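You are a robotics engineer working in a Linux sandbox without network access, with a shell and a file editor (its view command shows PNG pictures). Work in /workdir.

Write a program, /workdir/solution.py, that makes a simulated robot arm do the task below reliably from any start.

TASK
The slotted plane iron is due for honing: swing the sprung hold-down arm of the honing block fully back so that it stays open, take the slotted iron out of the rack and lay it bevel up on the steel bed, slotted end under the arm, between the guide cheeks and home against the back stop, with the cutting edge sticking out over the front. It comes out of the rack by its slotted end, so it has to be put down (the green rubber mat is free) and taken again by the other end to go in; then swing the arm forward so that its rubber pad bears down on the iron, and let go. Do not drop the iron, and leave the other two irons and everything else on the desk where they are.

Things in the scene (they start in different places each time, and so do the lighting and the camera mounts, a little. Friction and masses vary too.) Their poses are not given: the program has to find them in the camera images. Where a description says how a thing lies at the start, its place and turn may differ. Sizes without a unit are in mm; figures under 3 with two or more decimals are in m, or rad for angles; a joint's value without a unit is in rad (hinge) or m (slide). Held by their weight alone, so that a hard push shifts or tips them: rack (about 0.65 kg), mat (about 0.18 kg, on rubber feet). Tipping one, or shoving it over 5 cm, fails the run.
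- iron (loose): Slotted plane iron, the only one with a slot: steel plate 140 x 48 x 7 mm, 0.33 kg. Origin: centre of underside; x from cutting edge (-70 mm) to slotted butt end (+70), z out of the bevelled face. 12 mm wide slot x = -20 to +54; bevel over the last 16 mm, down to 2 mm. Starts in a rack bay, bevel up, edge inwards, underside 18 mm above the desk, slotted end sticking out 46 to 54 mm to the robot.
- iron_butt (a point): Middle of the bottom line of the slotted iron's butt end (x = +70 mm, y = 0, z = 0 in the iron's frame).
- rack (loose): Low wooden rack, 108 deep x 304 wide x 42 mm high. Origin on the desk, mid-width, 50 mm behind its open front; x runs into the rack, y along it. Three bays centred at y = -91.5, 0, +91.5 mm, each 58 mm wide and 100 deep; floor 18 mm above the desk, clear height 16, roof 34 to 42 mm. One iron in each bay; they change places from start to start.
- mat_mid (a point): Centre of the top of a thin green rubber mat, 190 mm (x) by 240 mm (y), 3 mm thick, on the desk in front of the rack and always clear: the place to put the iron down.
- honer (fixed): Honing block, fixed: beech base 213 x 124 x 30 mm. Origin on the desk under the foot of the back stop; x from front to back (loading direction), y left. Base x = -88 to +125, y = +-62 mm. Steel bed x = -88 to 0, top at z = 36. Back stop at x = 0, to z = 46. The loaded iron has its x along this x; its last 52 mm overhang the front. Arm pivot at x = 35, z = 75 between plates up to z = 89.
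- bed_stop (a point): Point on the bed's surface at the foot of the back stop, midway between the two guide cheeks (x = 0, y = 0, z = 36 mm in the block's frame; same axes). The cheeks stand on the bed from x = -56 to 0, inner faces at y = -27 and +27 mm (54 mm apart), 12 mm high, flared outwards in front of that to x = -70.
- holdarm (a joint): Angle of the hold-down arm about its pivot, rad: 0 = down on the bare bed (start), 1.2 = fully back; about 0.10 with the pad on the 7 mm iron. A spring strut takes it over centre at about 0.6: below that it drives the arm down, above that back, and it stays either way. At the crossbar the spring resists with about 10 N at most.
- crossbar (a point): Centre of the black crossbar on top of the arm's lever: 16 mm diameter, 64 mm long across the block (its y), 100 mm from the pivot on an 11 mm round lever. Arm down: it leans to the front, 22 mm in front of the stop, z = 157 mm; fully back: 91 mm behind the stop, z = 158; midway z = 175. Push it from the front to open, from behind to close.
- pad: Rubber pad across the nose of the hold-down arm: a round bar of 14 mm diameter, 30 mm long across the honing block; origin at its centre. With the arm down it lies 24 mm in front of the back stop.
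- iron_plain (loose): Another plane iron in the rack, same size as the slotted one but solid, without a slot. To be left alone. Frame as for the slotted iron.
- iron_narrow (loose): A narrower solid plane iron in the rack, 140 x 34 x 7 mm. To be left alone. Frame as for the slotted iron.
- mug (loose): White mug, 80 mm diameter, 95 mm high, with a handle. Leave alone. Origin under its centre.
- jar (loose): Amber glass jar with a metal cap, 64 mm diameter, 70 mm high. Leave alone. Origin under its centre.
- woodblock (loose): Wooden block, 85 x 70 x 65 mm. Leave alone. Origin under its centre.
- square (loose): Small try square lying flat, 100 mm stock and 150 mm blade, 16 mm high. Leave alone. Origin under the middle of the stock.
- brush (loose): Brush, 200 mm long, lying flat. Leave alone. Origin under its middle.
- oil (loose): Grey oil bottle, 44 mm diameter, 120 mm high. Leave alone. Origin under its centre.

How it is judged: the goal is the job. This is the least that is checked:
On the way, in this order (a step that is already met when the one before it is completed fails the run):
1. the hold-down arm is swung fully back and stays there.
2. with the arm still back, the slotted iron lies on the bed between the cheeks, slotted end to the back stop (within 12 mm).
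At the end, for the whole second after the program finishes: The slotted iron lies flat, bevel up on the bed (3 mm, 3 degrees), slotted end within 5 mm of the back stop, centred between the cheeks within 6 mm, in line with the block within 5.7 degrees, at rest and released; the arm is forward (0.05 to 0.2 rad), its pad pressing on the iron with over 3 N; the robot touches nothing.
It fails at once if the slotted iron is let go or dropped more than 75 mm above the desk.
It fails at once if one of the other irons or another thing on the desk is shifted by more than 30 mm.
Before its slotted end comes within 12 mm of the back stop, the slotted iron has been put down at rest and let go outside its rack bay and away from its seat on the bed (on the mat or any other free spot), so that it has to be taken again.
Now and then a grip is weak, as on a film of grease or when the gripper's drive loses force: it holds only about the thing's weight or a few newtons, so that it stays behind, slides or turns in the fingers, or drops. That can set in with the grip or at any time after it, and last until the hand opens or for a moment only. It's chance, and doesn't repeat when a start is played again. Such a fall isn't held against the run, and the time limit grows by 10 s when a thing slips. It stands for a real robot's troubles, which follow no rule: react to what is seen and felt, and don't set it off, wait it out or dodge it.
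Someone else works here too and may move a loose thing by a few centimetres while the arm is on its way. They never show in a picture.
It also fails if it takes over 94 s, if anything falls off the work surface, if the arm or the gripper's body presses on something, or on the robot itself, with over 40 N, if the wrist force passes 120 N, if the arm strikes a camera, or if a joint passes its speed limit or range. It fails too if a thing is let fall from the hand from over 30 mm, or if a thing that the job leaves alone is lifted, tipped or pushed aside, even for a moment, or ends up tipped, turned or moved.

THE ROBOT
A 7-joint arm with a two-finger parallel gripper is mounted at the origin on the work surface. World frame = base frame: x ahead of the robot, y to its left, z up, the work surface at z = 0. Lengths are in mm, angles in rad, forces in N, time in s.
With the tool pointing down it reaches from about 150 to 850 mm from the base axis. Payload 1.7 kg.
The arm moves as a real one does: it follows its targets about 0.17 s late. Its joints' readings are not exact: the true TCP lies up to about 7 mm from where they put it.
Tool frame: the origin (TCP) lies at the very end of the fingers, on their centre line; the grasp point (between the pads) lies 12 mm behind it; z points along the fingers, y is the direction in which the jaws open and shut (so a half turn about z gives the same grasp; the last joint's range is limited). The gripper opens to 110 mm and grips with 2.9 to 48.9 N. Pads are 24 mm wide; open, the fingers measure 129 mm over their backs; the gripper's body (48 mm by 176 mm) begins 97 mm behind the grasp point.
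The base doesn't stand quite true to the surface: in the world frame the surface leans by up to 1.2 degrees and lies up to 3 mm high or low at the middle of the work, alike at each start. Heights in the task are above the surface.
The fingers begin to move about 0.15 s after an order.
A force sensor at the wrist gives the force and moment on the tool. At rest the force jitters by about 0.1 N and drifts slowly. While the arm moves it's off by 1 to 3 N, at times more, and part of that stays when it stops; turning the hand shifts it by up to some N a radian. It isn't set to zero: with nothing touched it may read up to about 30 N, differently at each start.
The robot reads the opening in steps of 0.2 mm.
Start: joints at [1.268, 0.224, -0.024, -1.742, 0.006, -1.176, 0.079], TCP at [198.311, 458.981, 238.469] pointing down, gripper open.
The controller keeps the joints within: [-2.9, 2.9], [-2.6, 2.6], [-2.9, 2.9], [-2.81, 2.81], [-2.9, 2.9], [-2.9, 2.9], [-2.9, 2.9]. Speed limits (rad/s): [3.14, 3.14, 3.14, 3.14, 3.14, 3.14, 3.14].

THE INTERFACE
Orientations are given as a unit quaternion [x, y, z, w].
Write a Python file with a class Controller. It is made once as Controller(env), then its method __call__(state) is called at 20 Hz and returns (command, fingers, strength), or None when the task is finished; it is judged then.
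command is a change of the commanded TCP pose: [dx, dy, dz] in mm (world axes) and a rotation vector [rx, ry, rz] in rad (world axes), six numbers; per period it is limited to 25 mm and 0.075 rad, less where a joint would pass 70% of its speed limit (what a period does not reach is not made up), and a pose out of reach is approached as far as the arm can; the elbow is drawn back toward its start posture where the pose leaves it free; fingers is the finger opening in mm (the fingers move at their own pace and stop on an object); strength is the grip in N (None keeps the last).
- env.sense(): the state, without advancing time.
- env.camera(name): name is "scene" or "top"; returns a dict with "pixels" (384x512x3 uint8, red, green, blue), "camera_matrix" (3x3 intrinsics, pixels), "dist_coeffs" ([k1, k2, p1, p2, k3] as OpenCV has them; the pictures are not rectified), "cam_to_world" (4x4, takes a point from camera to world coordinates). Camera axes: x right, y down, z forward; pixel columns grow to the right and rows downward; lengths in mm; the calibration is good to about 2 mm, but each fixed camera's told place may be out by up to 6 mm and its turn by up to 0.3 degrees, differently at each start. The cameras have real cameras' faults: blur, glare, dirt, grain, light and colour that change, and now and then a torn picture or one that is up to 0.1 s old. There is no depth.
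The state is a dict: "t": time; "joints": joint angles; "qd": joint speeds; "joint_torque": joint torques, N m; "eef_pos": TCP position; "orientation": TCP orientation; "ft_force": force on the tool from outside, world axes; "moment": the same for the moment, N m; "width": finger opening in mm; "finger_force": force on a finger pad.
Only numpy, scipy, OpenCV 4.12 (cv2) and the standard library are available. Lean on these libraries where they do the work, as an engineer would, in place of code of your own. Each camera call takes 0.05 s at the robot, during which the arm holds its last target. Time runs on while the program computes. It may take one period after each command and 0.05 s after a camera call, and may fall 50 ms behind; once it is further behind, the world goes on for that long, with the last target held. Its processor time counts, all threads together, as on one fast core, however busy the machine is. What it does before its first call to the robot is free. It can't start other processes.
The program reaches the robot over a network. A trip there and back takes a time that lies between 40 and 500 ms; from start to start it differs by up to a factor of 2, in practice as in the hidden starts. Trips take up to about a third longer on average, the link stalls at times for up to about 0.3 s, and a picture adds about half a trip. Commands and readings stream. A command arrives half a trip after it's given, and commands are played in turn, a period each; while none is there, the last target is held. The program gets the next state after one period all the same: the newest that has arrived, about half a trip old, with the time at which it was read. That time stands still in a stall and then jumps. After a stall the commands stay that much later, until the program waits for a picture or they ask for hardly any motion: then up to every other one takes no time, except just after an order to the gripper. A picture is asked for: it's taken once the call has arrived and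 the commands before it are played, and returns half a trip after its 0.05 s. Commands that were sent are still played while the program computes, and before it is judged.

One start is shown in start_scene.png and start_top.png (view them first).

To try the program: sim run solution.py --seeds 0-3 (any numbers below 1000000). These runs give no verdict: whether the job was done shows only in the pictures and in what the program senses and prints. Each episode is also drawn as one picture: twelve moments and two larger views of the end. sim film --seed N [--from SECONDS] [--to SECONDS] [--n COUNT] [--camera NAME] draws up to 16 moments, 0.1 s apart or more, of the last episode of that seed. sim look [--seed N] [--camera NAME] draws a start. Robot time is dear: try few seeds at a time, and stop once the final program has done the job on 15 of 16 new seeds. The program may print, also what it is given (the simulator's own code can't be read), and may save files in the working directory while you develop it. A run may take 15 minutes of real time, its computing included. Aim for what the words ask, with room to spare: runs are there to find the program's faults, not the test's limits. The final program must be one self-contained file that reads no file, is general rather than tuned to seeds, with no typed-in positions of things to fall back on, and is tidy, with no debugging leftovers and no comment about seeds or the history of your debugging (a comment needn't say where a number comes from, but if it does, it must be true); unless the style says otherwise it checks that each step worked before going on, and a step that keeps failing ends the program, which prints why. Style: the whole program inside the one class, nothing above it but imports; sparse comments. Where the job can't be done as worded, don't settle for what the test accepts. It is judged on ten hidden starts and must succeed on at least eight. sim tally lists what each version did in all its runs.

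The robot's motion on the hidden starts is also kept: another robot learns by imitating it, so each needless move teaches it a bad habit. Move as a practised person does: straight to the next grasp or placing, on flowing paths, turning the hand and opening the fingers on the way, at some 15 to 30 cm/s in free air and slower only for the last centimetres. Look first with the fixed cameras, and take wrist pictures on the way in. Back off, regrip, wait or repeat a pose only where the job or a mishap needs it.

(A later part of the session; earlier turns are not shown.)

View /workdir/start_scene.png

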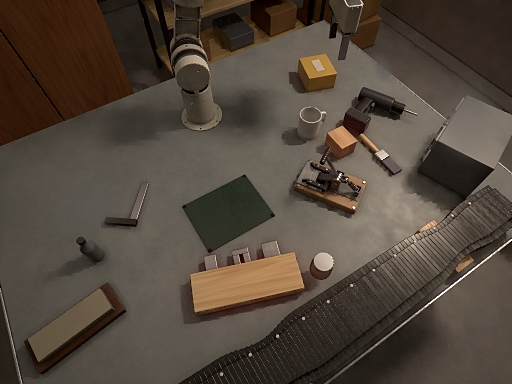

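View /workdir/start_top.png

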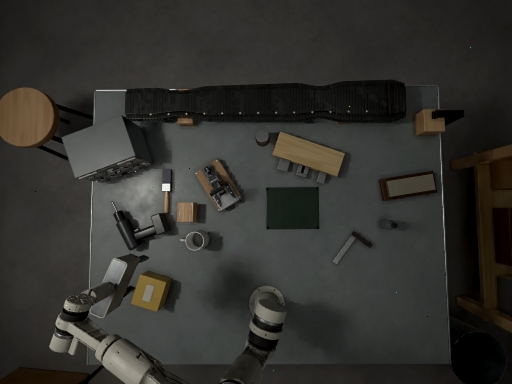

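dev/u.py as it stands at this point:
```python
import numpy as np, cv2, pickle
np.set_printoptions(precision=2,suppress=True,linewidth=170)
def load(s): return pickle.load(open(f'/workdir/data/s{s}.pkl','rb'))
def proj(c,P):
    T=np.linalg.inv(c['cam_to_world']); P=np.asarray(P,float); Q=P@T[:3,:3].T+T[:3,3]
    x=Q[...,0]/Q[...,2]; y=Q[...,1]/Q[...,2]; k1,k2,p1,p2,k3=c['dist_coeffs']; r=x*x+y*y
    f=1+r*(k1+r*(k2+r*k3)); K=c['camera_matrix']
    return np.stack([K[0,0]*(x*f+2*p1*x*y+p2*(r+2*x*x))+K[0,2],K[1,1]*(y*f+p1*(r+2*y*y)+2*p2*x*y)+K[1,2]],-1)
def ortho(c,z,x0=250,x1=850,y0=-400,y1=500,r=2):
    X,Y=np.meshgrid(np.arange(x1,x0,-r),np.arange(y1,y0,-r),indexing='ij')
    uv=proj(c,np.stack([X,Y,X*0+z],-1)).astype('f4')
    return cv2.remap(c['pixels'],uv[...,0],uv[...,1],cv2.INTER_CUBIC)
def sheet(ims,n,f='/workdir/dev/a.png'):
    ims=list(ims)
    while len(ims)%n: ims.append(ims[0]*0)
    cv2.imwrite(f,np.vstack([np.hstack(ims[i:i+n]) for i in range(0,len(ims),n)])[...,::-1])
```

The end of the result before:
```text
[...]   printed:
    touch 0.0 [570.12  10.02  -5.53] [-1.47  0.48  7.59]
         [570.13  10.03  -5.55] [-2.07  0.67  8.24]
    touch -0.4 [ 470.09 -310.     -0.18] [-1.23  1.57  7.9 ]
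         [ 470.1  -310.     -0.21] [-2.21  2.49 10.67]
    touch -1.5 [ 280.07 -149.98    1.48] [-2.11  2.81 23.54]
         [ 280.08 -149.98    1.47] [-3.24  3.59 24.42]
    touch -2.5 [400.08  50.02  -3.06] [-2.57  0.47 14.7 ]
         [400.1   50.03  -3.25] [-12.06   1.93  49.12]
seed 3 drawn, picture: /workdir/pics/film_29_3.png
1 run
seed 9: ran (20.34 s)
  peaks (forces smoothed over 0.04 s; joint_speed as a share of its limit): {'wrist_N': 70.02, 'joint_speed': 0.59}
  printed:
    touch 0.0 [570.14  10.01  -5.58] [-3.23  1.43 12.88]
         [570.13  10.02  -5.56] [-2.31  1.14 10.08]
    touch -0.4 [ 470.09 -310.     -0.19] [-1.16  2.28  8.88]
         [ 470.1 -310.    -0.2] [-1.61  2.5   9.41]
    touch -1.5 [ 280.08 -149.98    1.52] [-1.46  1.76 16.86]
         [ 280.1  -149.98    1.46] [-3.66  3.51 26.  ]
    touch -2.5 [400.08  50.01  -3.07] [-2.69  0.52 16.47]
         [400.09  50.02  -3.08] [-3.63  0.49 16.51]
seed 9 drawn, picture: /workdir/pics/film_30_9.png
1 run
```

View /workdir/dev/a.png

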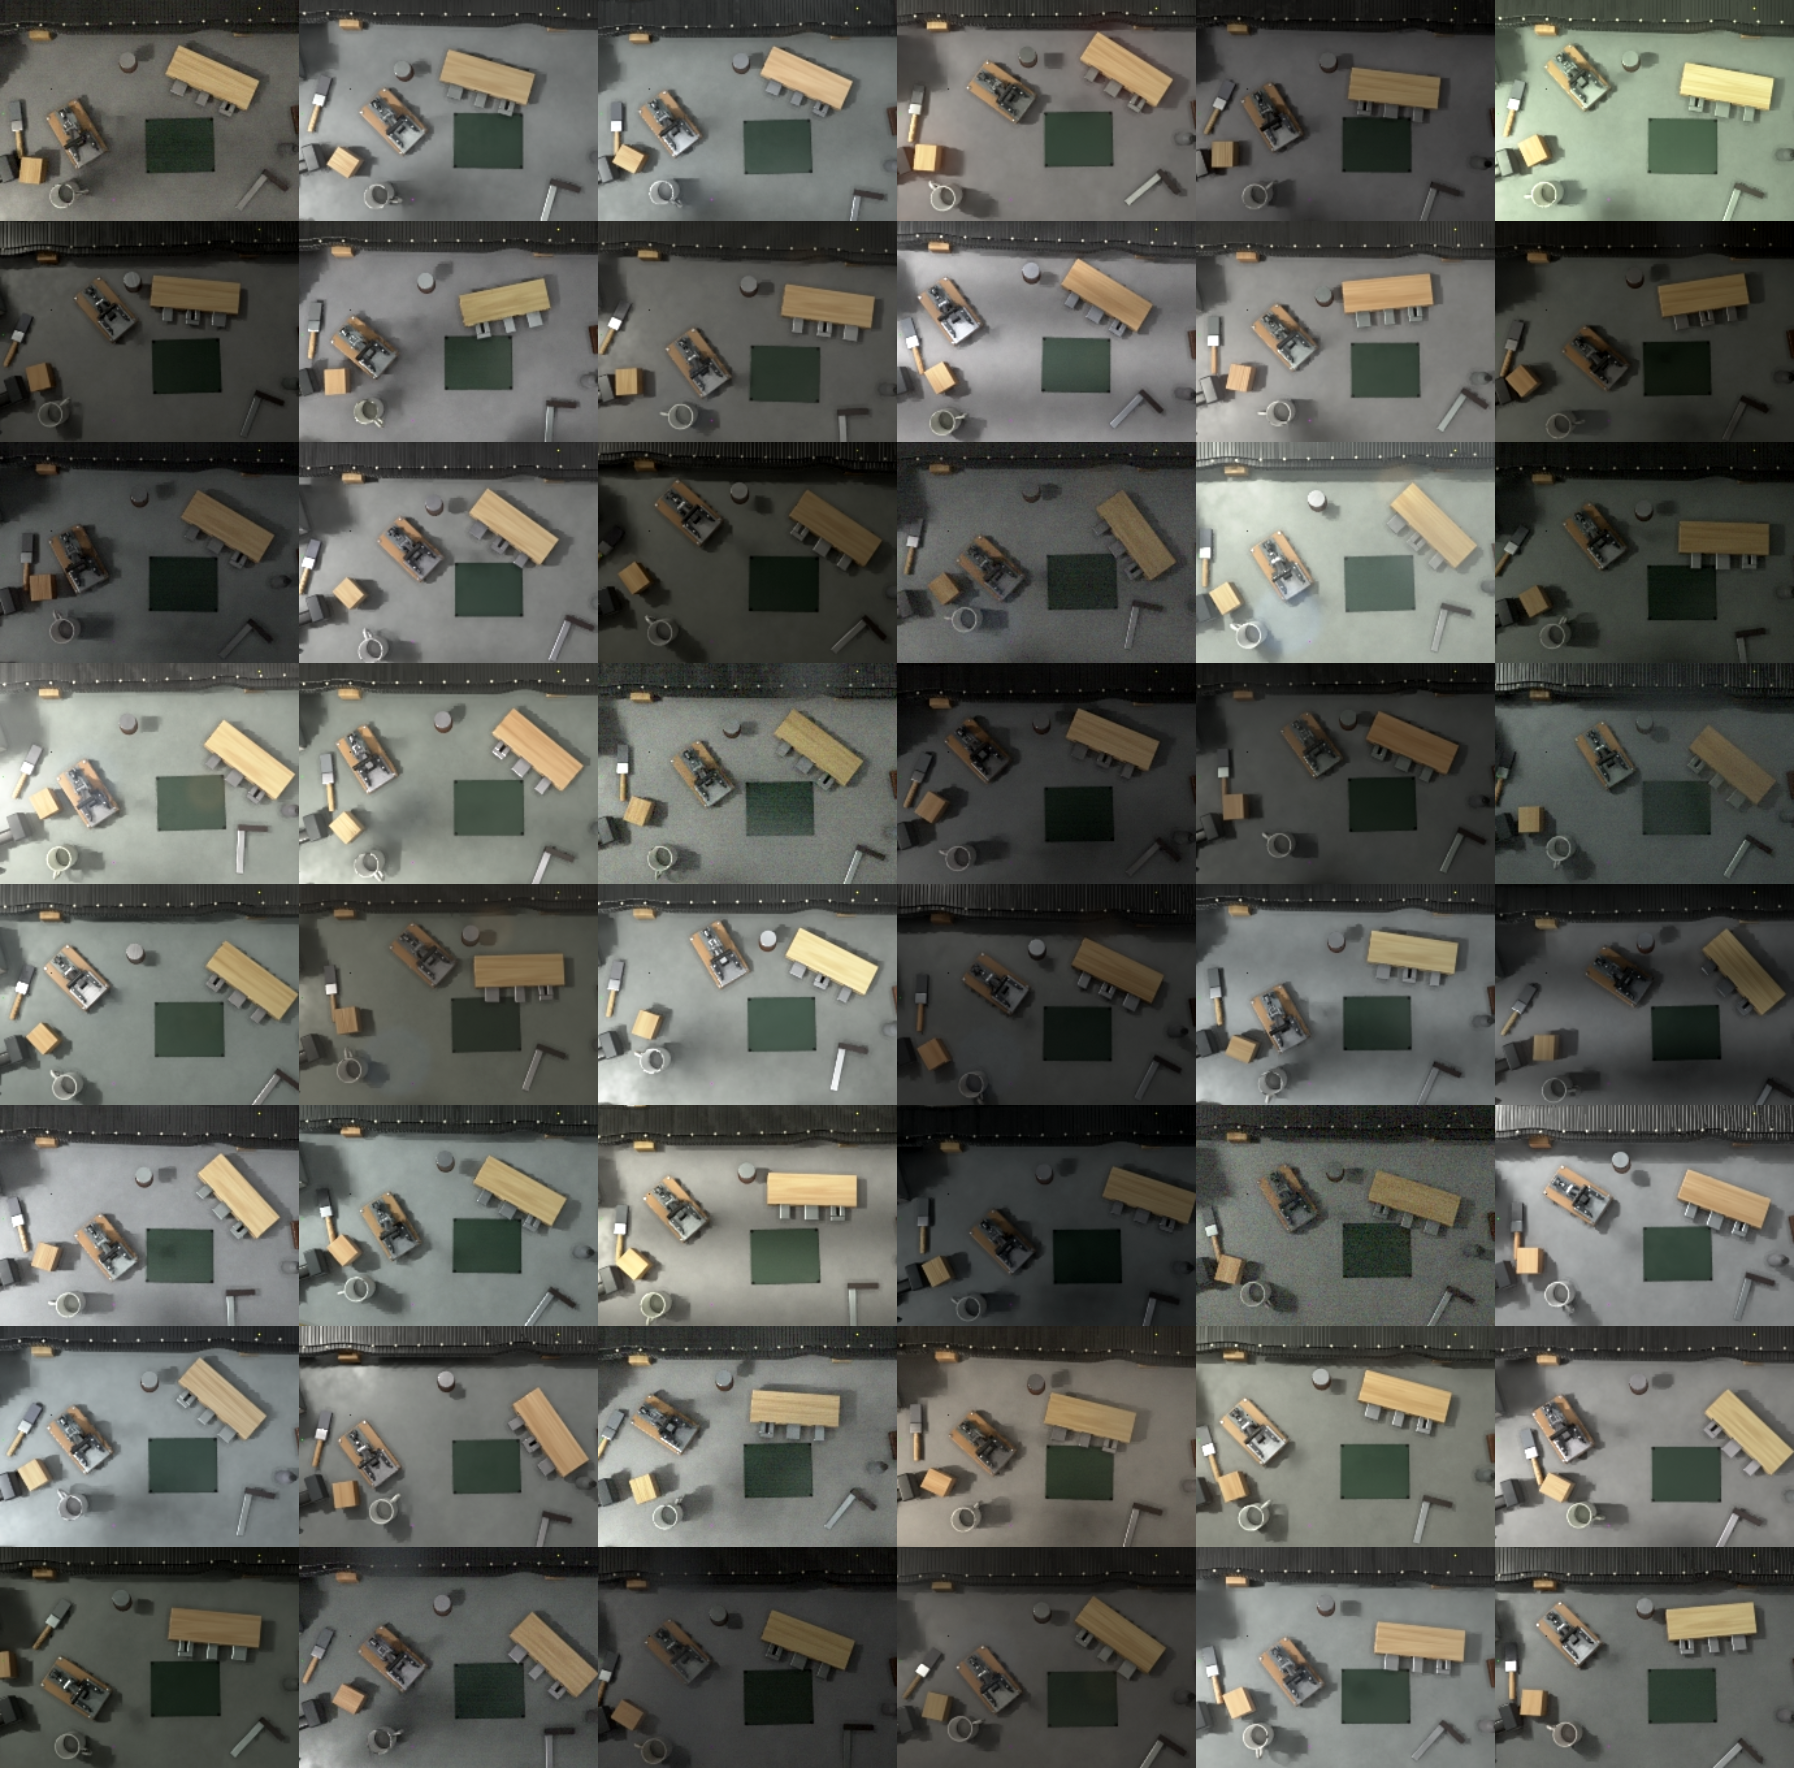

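```bash
cd /workdir/dev; python3 -c "
from u import *
A=np.array([[570,10,-5.45],[470,-310,-.1],[280,-150,1.6],[400,50,-2.97]]);X=np.c_[np.ones(4),A[:,:2]];b=np.linalg.lstsq(X,A[:,2],rcond=None)[0];print(b*[1,1000,1000],X@b-A[:,2])
out=[]
for s in range(24):
  d=load(s)
  for k in ('scene','top'):
    a,b=[cv2.GaussianBlur(c['pixels'].astype('f4').mean(2),(0,0),1) for c in d[k]]
    e=abs(a-b*a.mean()/b.mean()); r=e.mean(1); print(s,k,'%.2f %.2f %.2f'%(a.mean()/b.mean(),np.median(r),r.max()),end=' | ')
    if r.max()>2.5*np.median(r): out+=[c['pixels'] for c in d[k]]+[cv2.cvtColor((e*6).clip(0,255).astype('u1'),cv2.COLOR_GRAY2RGB)]
  print()
if out: sheet(out[:12],3)
"
```

View /workdir/dev/a.png

```text
[  4.89 -18.03 -11.38] [-0.06  0.04 -0.06  0.07]
0 scene 1.08 11.55 21.26 | 0 top 0.99 0.15 0.31 | 
1 scene 1.06 3.54 5.83 | 1 top 1.01 0.19 0.38 | 
2 scene 1.00 0.31 0.45 | 2 top 1.00 1.81 4.38 | 
3 scene 0.99 2.81 5.17 | 3 top 0.99 0.61 1.36 | 
4 scene 1.00 2.90 4.95 | 4 top 1.00 2.95 5.16 | 
5 scene 1.02 2.35 5.42 | 5 top 1.00 0.12 0.19 | 
6 scene 1.00 1.04 2.18 | 6 top 1.03 4.23 8.26 | 
7 scene 1.00 0.60 1.00 | 7 top 1.00 0.99 1.65 | 
8 scene 1.00 0.21 0.32 | 8 top 1.07 5.64 9.86 | 
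9 scene 1.04 0.58 1.05 | 9 top 0.99 2.43 4.82 | 
10 scene 1.00 0.36 0.57 | 10 top 1.01 0.48 1.46 | 
11 scene 1.09 0.72 1.17 | 11 top 1.01 11.28 18.64 | 
12 scene 0.90 0.86 1.40 | 12 top 0.98 0.49 1.30 | 
13 scene 1.08 0.74 1.43 | 13 top 1.00 1.27 2.35 | 
14 scene 0.96 10.80 20.45 | 14 top 1.01 9.18 15.88 | 
15 scene 1.01 0.92 1.67 | 15 top 1.03 0.45 0.99 | 
16 scene 1.00 0.66 1.14 | 16 top 1.00 1.36 2.60 | 
17 scene 1.00 1.69 3.11 | 17 top 0.99 5.83 9.93 | 
18 scene 0.96 5.38 10.53 | 18 top 1.00 0.40 0.96 | 
19 scene 1.11 1.09 2.11 | 19 top 1.01 0.15 0.19 | 
20 scene 1.00 0.26 0.45 | 20 top 1.02 15.95 27.42 | 
21 scene 0.90 0.67 1.05 | 21 top 1.02 0.69 1.22 | 
22 scene 0.90 0.94 2.27 | 22 top 1.07 8.26 13.79 | 
23 scene 1.03 1.84 3.21 | 23 top 1.00 0.12 0.18 |
```

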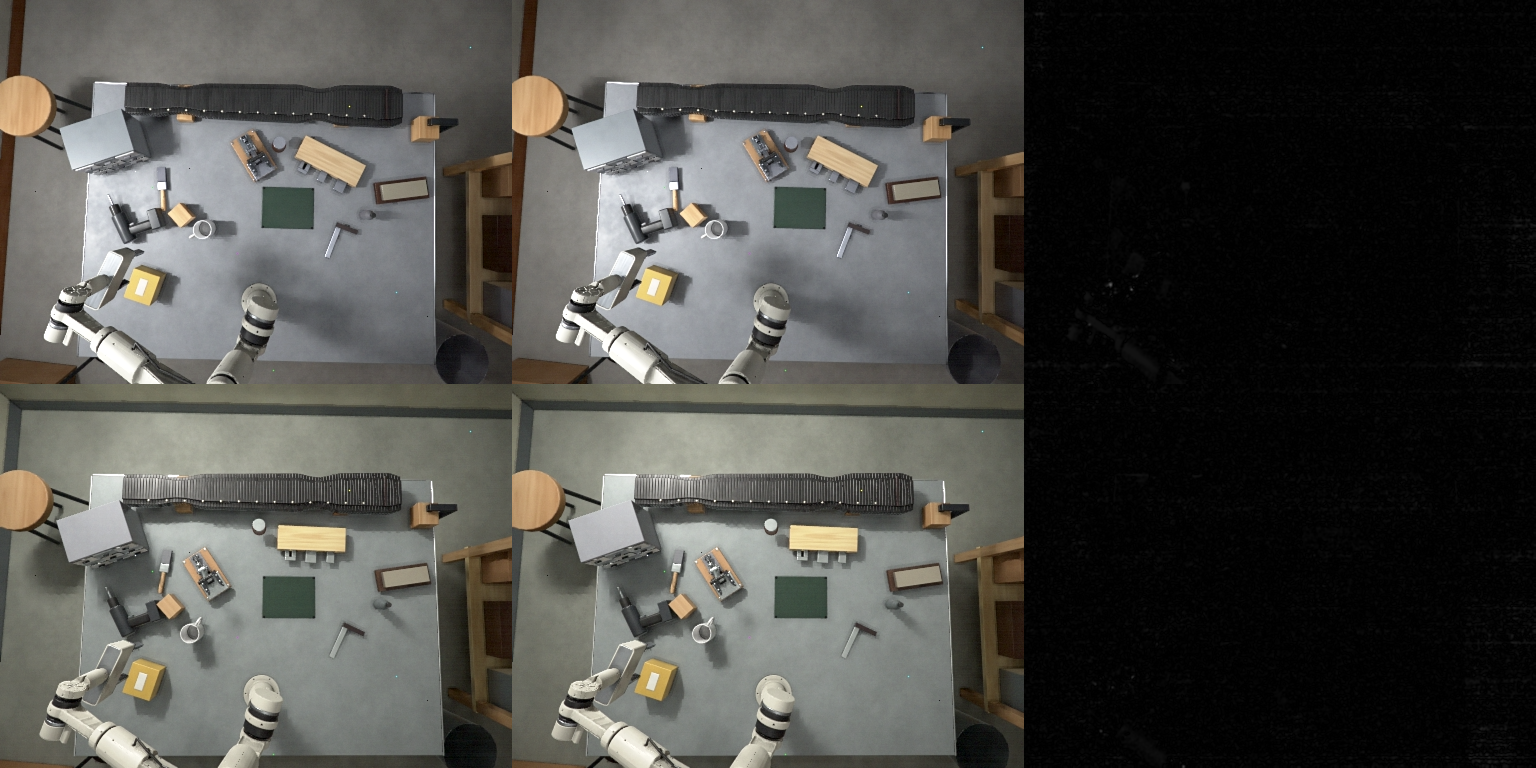

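```bash
cd /workdir/dev; cat > vis.py <<'E'
import cv2
import numpy as np
from numpy.lib.stride_tricks import sliding_window_view
from scipy.optimize import linprog
from scipy.spatial.transform import Rotation


class Controller:
    # The desk's plane in the arm's own readings, measured by touch: z = a + b x + c y.
    DESK = (4.89, -0.01803, -0.01138)

    IRON = [(-70, 70, -24, 24, 0, 7)]
    SLOT = (-20, 54, -6, 6, 7, 7)
    RACK = [(-50, 58, -152, 152, 34, 42)]
    MAT = [(-95, 95, -120, 120, 0, 3)]
    BLOCK = [(-88, 125, -62, 62, 0, 30), (-88, 0, -50, 50, 30, 36), (-56, 0, 27, 42, 36, 48),
             (-56, 0, -42, -27, 36, 48), (0, 12, -42, 42, 30, 46), (20, 118, -25, 25, 30, 34)]
    PIVOT = [(-10, 55, -22, 22, 50, 89), (55, 112, -10, 10, 40, 70)]
    BODY = [(-24, 24, -88, 88, 109, 171)]
    WRIST = [(-27, 27, -27, 27, 171, 330)]

    def __init__(self, env):
        self.env = env
        a, b, c = self.DESK
        self.lean = Rotation.align_vectors([[-b, -c, 1]], [[0, 0, 1]])[0].as_matrix()
        self.origin = np.array([0, 0, a])

    @staticmethod
    def axes(pose):
        c, s, cp, sp = np.cos(pose[3]), np.sin(pose[3]), np.cos(pose[4]), np.sin(pose[4])
        return np.array([[c * cp, -s, -c * sp], [s * cp, c, -s * sp], [sp, 0, cp]])

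    def outer(self, pose, points):
        return np.asarray(points, float) @ self.axes(pose).T + pose[:3]

    def inner(self, pose, points):
        return (np.asarray(points, float) - pose[:3]) @ self.axes(pose)

    def at(self, pose, x, y, z, turn=0.0):
        return np.r_[self.outer(pose, [x, y, z]), pose[3] + turn, pose[4]]

    @staticmethod
    def grid(xs, ys, z):
        return np.stack(np.broadcast_arrays(xs[:, None], ys[None], float(z)), -1)

    def picture(self, name):
        shot = self.env.camera(name)
        pose = np.asarray(shot["cam_to_world"])
        view = {"eye": (pose[:3, 3] - self.origin) @ self.lean, "axes": self.lean.T @ pose[:3, :3],
                "matrix": np.asarray(shot["camera_matrix"]), "dist": shot["dist_coeffs"],
                "image": shot["pixels"].astype(np.float32)}
        desk = self.sample(view, self.grid(np.arange(150, 750, 20), np.arange(-450, 450, 20), 0))
        view["image"] /= np.median(desk, (0, 1)) + 1
        return view

    @staticmethod
    def sample(view, points):
        p = ((points - view["eye"]) @ view["axes"]).astype(np.float32)
        x, y = p[..., 0] / p[..., 2], p[..., 1] / p[..., 2]
        k1, k2, p1, p2, k3 = map(float, view["dist"])
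        r = x * x + y * y
        gain = 1 + r * (k1 + r * (k2 + r * k3)) + 2 * p1 * y + 2 * p2 * x
        (fx, _, cx), (_, fy, cy), _ = view["matrix"].tolist()
        return cv2.remap(view["image"], fx * (x * gain + p2 * r) + cx, fy * (y * gain + p1 * r) + cy,
                         cv2.INTER_LINEAR, borderMode=cv2.BORDER_REPLICATE)

    def hidden(self, view, points, things):
        blocked = np.zeros(len(points), bool)
        for boxes, pose in things:
            start = self.inner(pose, points)
            ray = self.inner(pose, view["eye"]) - start + 1e-9
            for box in boxes:
                t = (np.reshape(box, (3, 2)) + [0.1, -0.1] - start[..., None]) / ray[..., None]
                blocked |= t.min(2).max(1).clip(0) < t.max(2).min(1)
        return blocked

    def edges(self, view, boxes, pose, cover, marks):
        points, across = [], []
        for box in [*boxes, *marks]:
            for k in (0, 1):
                low, high = box[2 - 2 * k:4 - 2 * k]
                for s in np.linspace(low + 8, high - 8, max(1, (high - low) // 10)):
                    for side in box[2 * k:2 * k + 2]:
                        for z in box[4 if box[5] - box[4] > 7 else 5:]:
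                            points.append((s, side, z) if k else (side, s, z))
                            across.append(k)
        points = np.array(points)
        seen = ~self.hidden(view, self.outer(pose, points), [(boxes, pose), *cover])
        return points[seen], np.array(across)[seen]

    def scores(self, view, points, across, pose, reach, step):
        """Edge strength under a model, for each shift of it in its own plane."""
        eye, level = self.inner(pose, view["eye"]), np.median(points[:, 2])
        flat = eye[:2] + (points - eye)[:, :2] * (level - eye[2]) / (points[:, 2:] - eye[2])
        cells, n = np.rint(flat / step).astype(int), int(np.ceil(reach / step))
        pad = int(8 / step) + 3
        low, high = cells.min(0) - n - pad, cells.max(0) + n + pad + 1
        xs, ys = (np.arange(a, b) * step for a, b in zip(low, high))
        patch = self.sample(view, self.outer(pose, self.grid(xs, ys, level)))
        along = np.ones(2 * int(8 / step) + 1)
        slope = np.array([-1, -1, -1, 0, 1, 1, 1] if step < 1.5 else [-1, 0, 1], float)
        kernels = along / along.sum(), slope / slope.clip(0).sum()
        total = 0
        for k in (0, 1):
            change = cv2.sepFilter2D(patch, -1, kernels[k], kernels[1 - k])
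            strength = np.sqrt(np.sqrt(cv2.transform(change * change, np.ones((1, 3)) / 3)))
            i, j = (cells[across == k] - low - n).T
            total = total + sliding_window_view(strength, (2 * n + 1,) * 2)[i, j].sum(0)
        return total / len(points)

    def match(self, view, boxes, pose, reach, turn, cover=(), marks=()):
        """The best pose within reach (mm) and turn (rad) of a guess, and how well it stands out."""
        typical = None
        for step in (2.5, 1.0):
            points, across = self.edges(view, boxes, pose, cover, marks)
            if len(points) < 6:
                return pose, 0.0
            fine = step / np.ptp(points[:, :2], axis=0).max() * 1.5
            count = int(np.ceil(turn / fine))
            turns = np.arange(-count, count + 1) * fine
            score = np.array([self.scores(view, points, across, pose + [0, 0, 0, t, 0], reach, step)
                              for t in turns])
            typical = typical or np.median(score)
            best = np.array(np.unravel_index(score.argmax(), score.shape))
            peak = best - np.array(score.shape) // 2.0
            for k, unit in enumerate(np.eye(3, dtype=int)):
                if 0 < best[k] < score.shape[k] - 1:
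                    a, b, c = (score[tuple(best + d * unit)] for d in (-1, 0, 1))
                    peak[k] += 0.5 * (c - a) / (2 * b - a - c + 1e-9)
            pose = self.at(pose + [0, 0, 0, peak[0] * fine, 0], peak[1] * step, peak[2] * step, 0)
            reach, turn = 3, min(turn, fine * 0.75)
        return pose, score.max() / typical

    def survey(self, views):
        """Rough poses of the rack, the block and the mat, from their colours."""
        xs, ys = np.arange(150, 850, 5), np.arange(-650, 550, 5)
        local = self.grid(np.arange(-36, 37) * 5, np.arange(-36, 37) * 5, 0)

        def find(chart, areas, degrees):
            chart = np.pad(chart.astype(np.float32), 36)
            found = []
            for yaw in np.radians(degrees):
                x, y, _ = self.inner(np.array([0, 0, 0, yaw, 0]), local).transpose(2, 0, 1)
                stencil = np.zeros(x.shape, np.float32)
                for x0, x1, y0, y1, weight in areas:
                    stencil[(x > x0) & (x < x1) & (y > y0) & (y < y1)] = weight
                _, fit, _, (j, i) = cv2.minMaxLoc(cv2.matchTemplate(chart, stencil, cv2.TM_CCORR))
                found.append((fit / stencil.clip(0).sum(), xs[i], ys[j], 0, yaw, 0))
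            return np.array(max(found)[1:])

        plans = np.array([self.sample(view, self.grid(xs, ys, 36)) for view in views])
        wood = ((plans[..., 0] - plans[..., 2]) / (plans.mean(-1) + 0.25)).mean(0)
        wood = np.clip(1.5 * wood / np.percentile(wood, 98.5), 0, 1)
        rack = find(wood, [(-70, 78, -172, 172, -1), (-50, 58, -152, 152, 1)], range(-90, 90, 5))
        x, y, _ = self.inner(rack, self.grid(xs, ys, 0)).transpose(2, 0, 1)
        wood[(abs(x - 4) < 62) & (abs(y) < 160)] = 0
        block = find(wood, [(-105, 142, -80, 80, -0.5), (-88, 125, -62, 62, 1), (-90, 112, -24, 24, -0.7),
                            (-90, 10, -45, 45, -0.7)], range(-90, 120, 5))
        plan = np.mean([self.sample(view, self.grid(xs, ys, 3)) for view in views], 0)
        green = np.clip(4 * (plan[..., 1] - plan[..., 0]) / (plan.mean(-1) + 0.1), -0.3, 1)
        mat = find(green, [(-115, 115, -140, 140, -1), (-95, 95, -120, 120, 1)], range(-90, 90, 10))
        return rack, block, mat

    def slot_depth(self, view, iron, x0, x1):
        """How much the middle of an iron differs from the steel on either side of it."""
        strip = self.sample(view, self.outer(iron, self.grid(np.arange(x0, x1, 2), np.arange(-19, 20), 7)))
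        profile = cv2.blur(strip.mean((0, 2))[None], (5, 1))[0]
        return max((min(profile[i - 11], profile[i + 11]) - profile[i]) / profile.mean() for i in range(13, 26))
E
cat > t1.py <<'E'
from u import *
import time
from vis import Controller as C
class Env:
    def camera(s,n): return s.d[n]
env=Env(); c=C(env); k=np.array([1,1,57.3]); f=lambda p:p[[0,1,3]]*k
A=[]
for s in range(24):
  d=load(s); o=[]
  for fr in (0,1):
    env.d={n:d[n][fr] for n in ('scene','top')}; t=time.process_time()
    V=[c.picture(n) for n in ('scene','top')]
    r,b,m=c.survey(V); t1=time.process_time()-t
    R=[[c.match(v,c.RACK,r,18,.07),c.match(v,c.BLOCK,b,20,.1,[(c.PIVOT,b)]),c.match(v,c.MAT,m,18,.1)] for v in V]
    t=time.process_time()-t
    o.append([[f(x[0]) for x in y] for y in R])
  o=np.array(o); A.append(o)
  sl=[[c.slot_depth(v,c.at(Rv[0][0],-30,y,18,np.pi),30,48) for y in(-91.5,0,91.5)] for v,Rv in zip(V,R)]
  print(s,'%.2f %.2f'%(t1,t),np.array([[x[1] for x in y] for y in R]).ravel().round(1),*(o[0,1]-o[0,0]).round(1),np.ravel(sl).round(1))
A=np.array(A); print('rep',(A[:,0]-A[:,1]).std(0),abs(A[:,0]-A[:,1]).max(0)); D=A[:,0,1]-A[:,0,0]; print(D.mean(0)); print((D[:,:2]-D[:,2:]).std(0)); print(A[:,0,:,2].mean(0),A[:,0,:,2].std(0))
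E
python3 t1.py
```

```text
0 0.06 0.18 [2.4 1.4 2.6 2.2 1.2 3.1] [13.9 -0.5 -0. ] [13.5 -3.1  0.6] [13.  -1.5 -0.1] [ 0.8 -0.   0.   0.9 -0.   0. ]
1 0.07 0.18 [2.6 1.4 2.7 2.6 1.3 2.6] [-4.   7.4 -0.2] [-4.6  7.8 -0.5] [-4.3  8.3  0. ] [ 0.   0.   0.9  0.1 -0.   1.2]
2 0.07 0.18 [2.4 1.3 2.6 2.3 1.3 2.2] [10.8 -5.4 -0.1] [ 9.6 -5.1  0.5] [ 8.7 -6.8 -0.1] [0.  0.7 0.  0.  0.8 0.1]
3 0.07 0.18 [2.1 1.4 3.4 2.  1.2 2.9] [ 4.2 -4.2 -0.1] [ 2.5 -4.   0.2] [ 0.2 -5.6  0. ] [ 0.   0.   0.5 -0.   0.   0.7]
4 0.06 0.18 [2.5 1.4 3.2 2.2 1.3 3. ] [ 2.  -3.  -0.4] [ 5.8 -3.3  0.9] [ 2.5 -2.7 -0.5] [0.  0.6 0.  0.  0.8 0. ]
5 0.07 0.17 [2.3 1.4 2.4 2.3 1.4 2.5] [ 1.8  1.1 -0.4] [ 3.   0.9 -2. ] [ 2.3  2.7 -0.1] [ 0.  -0.   1.2  0.   0.   0.7]
6 0.07 0.17 [2.2 1.4 2.8 2.  1.3 2.5] [-1.3 -5.7  0. ] [-1.  -4.5  0.3] [-3.4 -4.9  0. ] [ 0.7  0.   0.   1.1 -0.  -0. ]
7 0.06 0.18 [2.4 1.4 3.  2.1 1.3 3. ] [ 5.7 -4.6  0.1] [ 3.5 -6.4  0.4] [ 4.2 -6.6  0.7] [ 0.9  0.   0.   1.1 -0.  -0. ]
8 0.07 0.17 [2.7 1.4 3.2 2.2 1.4 2.7] [-3.3 -2.1 -0.1] [-5.7 -0.3  0.4] [-6.7 -1.5  0.3] [-0.   0.   1.   0.  -0.   1.3]
9 0.07 0.17 [2.7 1.4 3.1 2.5 1.3 2.3] [12.9 -3.4 -0.3] [12.8 -3.9  1.5] [10.7 -2.8 -0.3] [ 1.   0.   0.   0.9  0.  -0. ]
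10 0.06 0.17 [2.5 1.2 3.3 2.3 1.3 2.9] [-1.1 -5.9 -0.1] [-1.4 -6.1 -0.8] [-2.2 -5.8  0.1] [ 0.   0.   1.  -0.  -0.   1.2]
11 0.07 0.17 [2.3 1.2 2.7 1.9 1.2 2.3] [ 0.3  3.2 -0. ] [-0.2  2.   1.3] [-2.2  0.9 -0.2] [ 0.8 -0.   0.   0.5  0.  -0. ]
12 0.07 0.18 [2.3 1.4 3.4 2.5 1.4 2.7] [-0.8  4.4 -0. ] [-3.3  7.7  0.7] [-3.3  5.3 -0.7] [ 0.  -0.   0.7  0.   0.   1.1]
13 0.06 0.17 [2.2 1.3 3.3 2.1 1.3 2.4] [ 9.6 -0.4 -0.2] [7.9 1.6 0.8] [ 6.7  0.9 -0.1] [0.  1.3 0.  0.  1.  0. ]
14 0.07 0.17 [2.2 1.4 2.6 2.2 1.4 2.7] [ 2.4 -1.5 -0. ] [ 2.2 -2.  -0.6] [ 0.5 -0.9 -0.1] [ 1.1  0.   0.   1.3 -0.  -0. ]
15 0.07 0.17 [2.4 1.5 3.1 2.2 1.4 2.7] [2.8 1.2 0.4] [1.3 1.7 0.6] [-0.2  1.3  0.3] [ 0.   0.7 -0.   0.   0.9  0. ]
16 0.07 0.18 [2.4 1.3 3.  2.2 1.3 2.5] [ -3.9 -10.9  -0.1] [ -2.9 -10.5  -0.3] [ -6.9 -10.7  -0.1] [-0.  -0.   0.4  0.   0.   0.9]
17 0.06 0.17 [2.5 1.4 2.9 2.3 1.2 2.6] [-7.6  5.1 -0.2] [-19.5  -9.4   0.4] [-9.5  5.7 -0.4] [ 0.   0.   0.8 -0.   0.   1.2]
18 0.06 0.17 [2.7 1.4 3.2 2.5 1.3 2.9] [-0.4 -0.4  0. ] [-5.   0.5  0.7] [-3.3 -0.1  0.2] [0.8 0.  0.  0.7 0.  0. ]
19 0.06 0.17 [2.5 1.3 3.2 2.4 1.3 2.7] [12.5  2.6  0.1] [11.5  1.2  0.4] [11.1  0.7 -0.3] [ 1.3  0.  -0.   1.3  0.   0. ]
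20 0.07 0.17 [2.5 1.3 3.3 2.4 1.3 2.6] [ 1.4 -2.2  0.3] [-1.4 -2.3  0.3] [-2.4 -5.1  0.4] [0.  0.6 0.  0.  1.  0. ]
21 0.06 0.17 [2.9 1.3 3.  2.3 1.3 2.9] [ 8.6  3.2 -0.2] [10.6  2.   0.2] [ 8.   3.  -0.6] [-0.  -0.   0.9  0.   0.   1.1]
22 0.06 0.17 [3.  1.5 3.  2.  1.3 2.8] [ 6.  -6.8 -0.2] [ 5.7 -5.3 -0.1] [ 4.8 -5.1 -0.2] [ 0.   1.   0.  -0.   1.2  0. ]
23 0.06 0.17 [2.7 1.3 3.2 2.3 1.3 2.9] [ 4.3 -9.1 -0.4] [ 6.3 -7.3  0.5] [ 3.  -8.7  0.5] [ 1.3  0.   0.   1.2  0.  -0. ]
rep [[[0.02 0.02 0.01]
  [0.05 0.04 0.07]
  [0.02 0.03 0.02]]

 [[0.07 0.03 0.02]
  [0.13 0.08 0.11]
  [0.1  0.02 0.05]]] [[[0.07 0.06 0.02]
  [0.13 0.12 0.27]
  [0.07 0.09 0.06]]

 [[0.21 0.09 0.09]
  [0.38 0.29 0.4 ]
  [0.4  0.08 0.23]]]
[[ 3.19 -1.58 -0.08]
 [ 2.14 -2.    0.26]
 [ 1.31 -1.66 -0.04]]
[[1.19 1.23 0.31]
 [2.61 3.3  0.8 ]]
[[ 423.79 -118.42   -0.  ]
 [ 425.1  -120.08   -0.04]] [[4.   2.62 0.16]
 [3.87 4.32 0.29]]
```

```bash
cd /workdir/dev; python3 - <<'E'
s=open('vis.py').read()
s=s.replace("cv2.transform(change * change, np.ones((1, 3)) / 3)","cv2.transform(np.square(cv2.transform(change, self.HUES)), np.ones((1, 3)))")
s=s.replace("    IRON = [","    HUES = np.array([[1 / 3, 1 / 3, 1 / 3], [1.5, 0, -1.5], [-0.5, 1, -0.5]])\n    IRON = [",1)
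open('vis.py','w').write(s)
E
python3 t1.py | tail -32 | cut -c1-120
cat > t2.py <<'E'
from u import *
from vis import Controller as C, Rotation
class Env:
    def camera(s,n): return s.d[n]
env=Env(); c=C(env)
def crop(v,p,z,xr,yr,r=.4): return c.sample(v,c.outer(p,c.grid(np.arange(*xr,r),np.arange(*yr,r),z))).transpose(1,0,2)[::-1]
acc={}
for s in range(24):
    d=load(s); env.d={n:d[n][0] for n in ('scene','top')}
    V=[c.picture(n) for n in ('scene','top')]; r,b,m=c.survey(V)
    for k,v in enumerate(V):
        p=c.match(v,c.BLOCK,b,15,.1,[(c.PIVOT,b)])[0]
        for z in (30,48): acc.setdefault((k,z),[]).append(crop(v,p,z,(-130,150),(-110,110)))
out=[]
for (k,z),a in acc.items():
    a=(np.mean(a,0)*120).clip(0,255).astype('u1').copy(); q=lambda x,y:(int((x+130)/.4),int((110-y)/.4))
    for B in c.BLOCK:
        if (B[5]<40)==(z==30) and B[5]!=36: cv2.rectangle(a,q(B[0],B[2]),q(B[1],B[3]),(0,255,0))
    out.append(a)
sheet(out,2)
def hand(st):
    M=c.lean.T@Rotation.from_quat(st['orientation']).as_matrix()
    return np.r_[(st['eef_pos']-c.origin)@c.lean,np.arctan2(M[1,0],M[0,0]),0],M
Ps=[(1,p) for p in pickle.load(open('../data/ex1.pkl','rb'))[1][1:]]+[(s,p) for s in (0,3,9) for p in pickle.load(open(f'../data/ex2_{s}.pkl','rb'))[1]]
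# exploratory runs held the tool along the base's z, so match in a desk frame without lean
c.lean=np.eye(3); c.origin=np.zeros(3); W=[]
for s,p in Ps: env.d={'scene':p[1]}; W.append((c.picture('scene'),hand(p[3])[0]))
for hx,hy,H in ((24,88,159),(24,88,165),(24,88,168),(24,88,171),(24,88,174),(24,88,177),(23,88,171),(25,88,171),(24,86,171),(24,90,171),(23,87,171)):
    print(hx,hy,H,np.mean([c.match(v,[(-hx,hx,-hy,hy,109,H)],h,20,0,[(c.WRIST,h)])[1] for v,h in W]))
out=[]
for (s,p),(v,h) in zip(Ps,W):
    q,sc=c.match(v,c.BODY,h,20,0,[(c.WRIST,h)]); print(s,h,(q-h)[:2],round(sc,2))
    u=proj(p[1],h[:3]+[0,0,130]).astype(int); im=cv2.resize(p[1]['pixels'][u[1]-45:u[1]+45,u[0]-45:u[0]+45],None,fx=4,fy=4,interpolation=cv2.INTER_CUBIC)
    for x in (proj(p[1],c.outer(q,c.edges(v,c.BODY,q,[(c.WRIST,q)],())[0]))-u+45.5)*4: cv2.circle(im,tuple(x.astype(int)),1,(255,0,0),-1)
    out.append(cv2.resize(im,(360,360)))
sheet(out,5,'b.png')
E
python3 t2.py
```

View /workdir/dev/a.png

View /workdir/dev/b.png

```text
13 0.07 0.17 [2.1 1.3 3.1 1.8 1.3 2.2] [ 9.5 -0.4 -0.2] [8.1 1.5 0. ] [ 6.7  0.9 -0.1] [0.  1.3 0.  0.  1.  0. ]
14 0.06 0.18 [2.  1.4 2.4 1.9 1.4 2.5] [ 2.4 -1.4 -0. ] [ 2.  -1.5  0.1] [ 0.5 -0.9 -0.1] [ 1.1  0.   0.   1.3 -0.  -0. 
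15 0.06 0.17 [2.2 1.5 2.9 1.9 1.4 2.6] [2.6 1.6 0.5] [1.5 1.9 0.6] [-0.2  1.3  0.3] [ 0.   0.7 -0.   0.   0.9  0. ]
16 0.06 0.17 [2.2 1.3 2.8 1.9 1.4 2.3] [ -4.2 -10.9  -0.1] [-3.1 -9.7 -0.1] [ -6.9 -10.7  -0.1] [-0.  -0.   0.4  0.   0.
17 0.06 0.17 [2.2 1.4 2.8 2.  1.2 2.5] [-7.6  5.1 -0.2] [-7.5  3.8  0.1] [-9.5  5.7 -0.4] [ 0.   0.   0.8 -0.   0.   1.2
18 0.06 0.17 [2.4 1.3 2.9 2.1 1.4 2.7] [-0.4 -0.4 -0. ] [-3.6 -0.8  0.6] [-3.3 -0.1  0.2] [0.8 0.  0.  0.7 0.  0. ]
19 0.06 0.17 [2.3 1.3 3.  2.1 1.4 2.5] [12.4  2.7  0.1] [11.1  0.5  0.7] [11.1  0.7 -0.2] [ 1.3  0.  -0.   1.3  0.   0. 
20 0.07 0.18 [2.3 1.3 3.1 2.1 1.4 2.5] [ 1.3 -2.1  0.3] [-1.2 -2.3  0.6] [-2.4 -5.1  0.4] [0.  0.6 0.  0.  1.  0. ]
21 0.06 0.17 [2.5 1.3 2.8 1.9 1.3 2.8] [ 8.4  3.2 -0.3] [10.4  1.7  0.2] [ 8.   3.  -0.6] [-0.  -0.   0.9  0.   0.   1.1
22 0.07 0.18 [2.7 1.5 2.9 1.8 1.4 2.7] [ 5.9 -6.7 -0.2] [ 5.8 -5.3 -0. ] [ 4.8 -5.2 -0.2] [ 0.   1.   0.  -0.   1.2  0. 
23 0.07 0.18 [2.4 1.3 3.1 2.  1.3 2.8] [ 4.2 -9.1 -0.3] [ 5.6 -7.9  0.4] [ 3.  -8.7  0.5] [ 1.3  0.   0.   1.2  0.  -0. 
rep [[[0.02 0.02 0.01]
  [0.07 0.04 0.05]
  [0.02 0.03 0.02]]

 [[0.06 0.04 0.02]
  [0.1  0.08 0.18]
  [0.09 0.03 0.05]]] [[[0.07 0.06 0.03]
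  [0.21 0.11 0.2 ]
  [0.06 0.09 0.07]]

 [[0.23 0.1  0.09]
  [0.29 0.25 0.62]
  [0.4  0.11 0.25]]]
[[ 3.08 -1.52 -0.07]
 [ 2.68 -1.61  0.34]
 [ 1.3  -1.66 -0.04]]
[[1.18 1.19 0.31]
 [1.1  1.16 0.62]]
[[ 423.79 -118.42   -0.  ]
 [ 425.1  -120.07   -0.04]] [[4.   2.62 0.16]
 [3.86 4.32 0.29]]
24 88 159 1.6452854
24 88 165 1.6842134
24 88 168 1.7285398
24 88 171 1.7922405
24 88 174 1.88242
24 88 177 1.9797922
23 88 171 1.8069737
25 88 171 1.84531
24 86 171 1.7601877
24 90 171 1.8141018
23 87 171 1.8064125
1 [572.16  75.92 145.16   0.97   0.  ] [-2.82  9.71] 1.77
1 [626.13 154.54 161.9    0.97   0.  ] [-13.37  21.21] 1.83
1 [633.12 -73.04  44.63  -0.53   0.  ] [-2.76  5.79] 1.63
1 [633.07 -73.01  17.47  -0.53   0.  ] [-2.08  5.72] 1.76
1 [ 430.21 -120.09    2.2    -0.5     0.  ] [-1.1   5.14] 2.16
1 [ 430.65 -120.09   30.36   -1.6     0.  ] [-3.44  6.19] 2.02
1 [509.57 -14.95  59.39  -2.17   0.  ] [-2.58  7.03] 2.52
1 [399.96 100.05  99.9   -2.89   0.  ] [-7.87 18.03] 1.85
0 [570.14  10.03  -5.55   0.     0.  ] [-16.92  12.47] 1.53
0 [ 470.09 -309.99   -0.2    -0.4     0.  ] [-22.54  -3.63] 1.71
0 [ 280.08 -149.98    1.52   -1.5     0.  ] [-14.9    6.42] 1.51
0 [400.09  50.03  -3.06  -2.5    0.  ] [-15.23  10.34] 1.35
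3 [570.13  10.03  -5.55   0.     0.  ] [-10.77  10.99] 1.6
3 [ 470.1  -310.     -0.21   -0.4     0.  ] [-16.63  -1.33] 1.86
3 [ 280.08 -149.98    1.47   -1.5     0.  ] [-18.44   3.63] 1.88
3 [400.1   50.03  -3.25  -2.5    0.  ] [-13.38  15.03] 1.79
9 [570.13  10.02  -5.56   0.     0.  ] [-8.73 23.  ] 1.59
9 [ 470.1 -310.    -0.2   -0.4    0. ] [-17.88   7.74] 1.82
9 [ 280.1  -149.98    1.46   -1.5     0.  ] [-23.59   7.57] 1.9
9 [400.09  50.02  -3.08  -2.5    0.  ] [-15.72  16.97] 1.76
```

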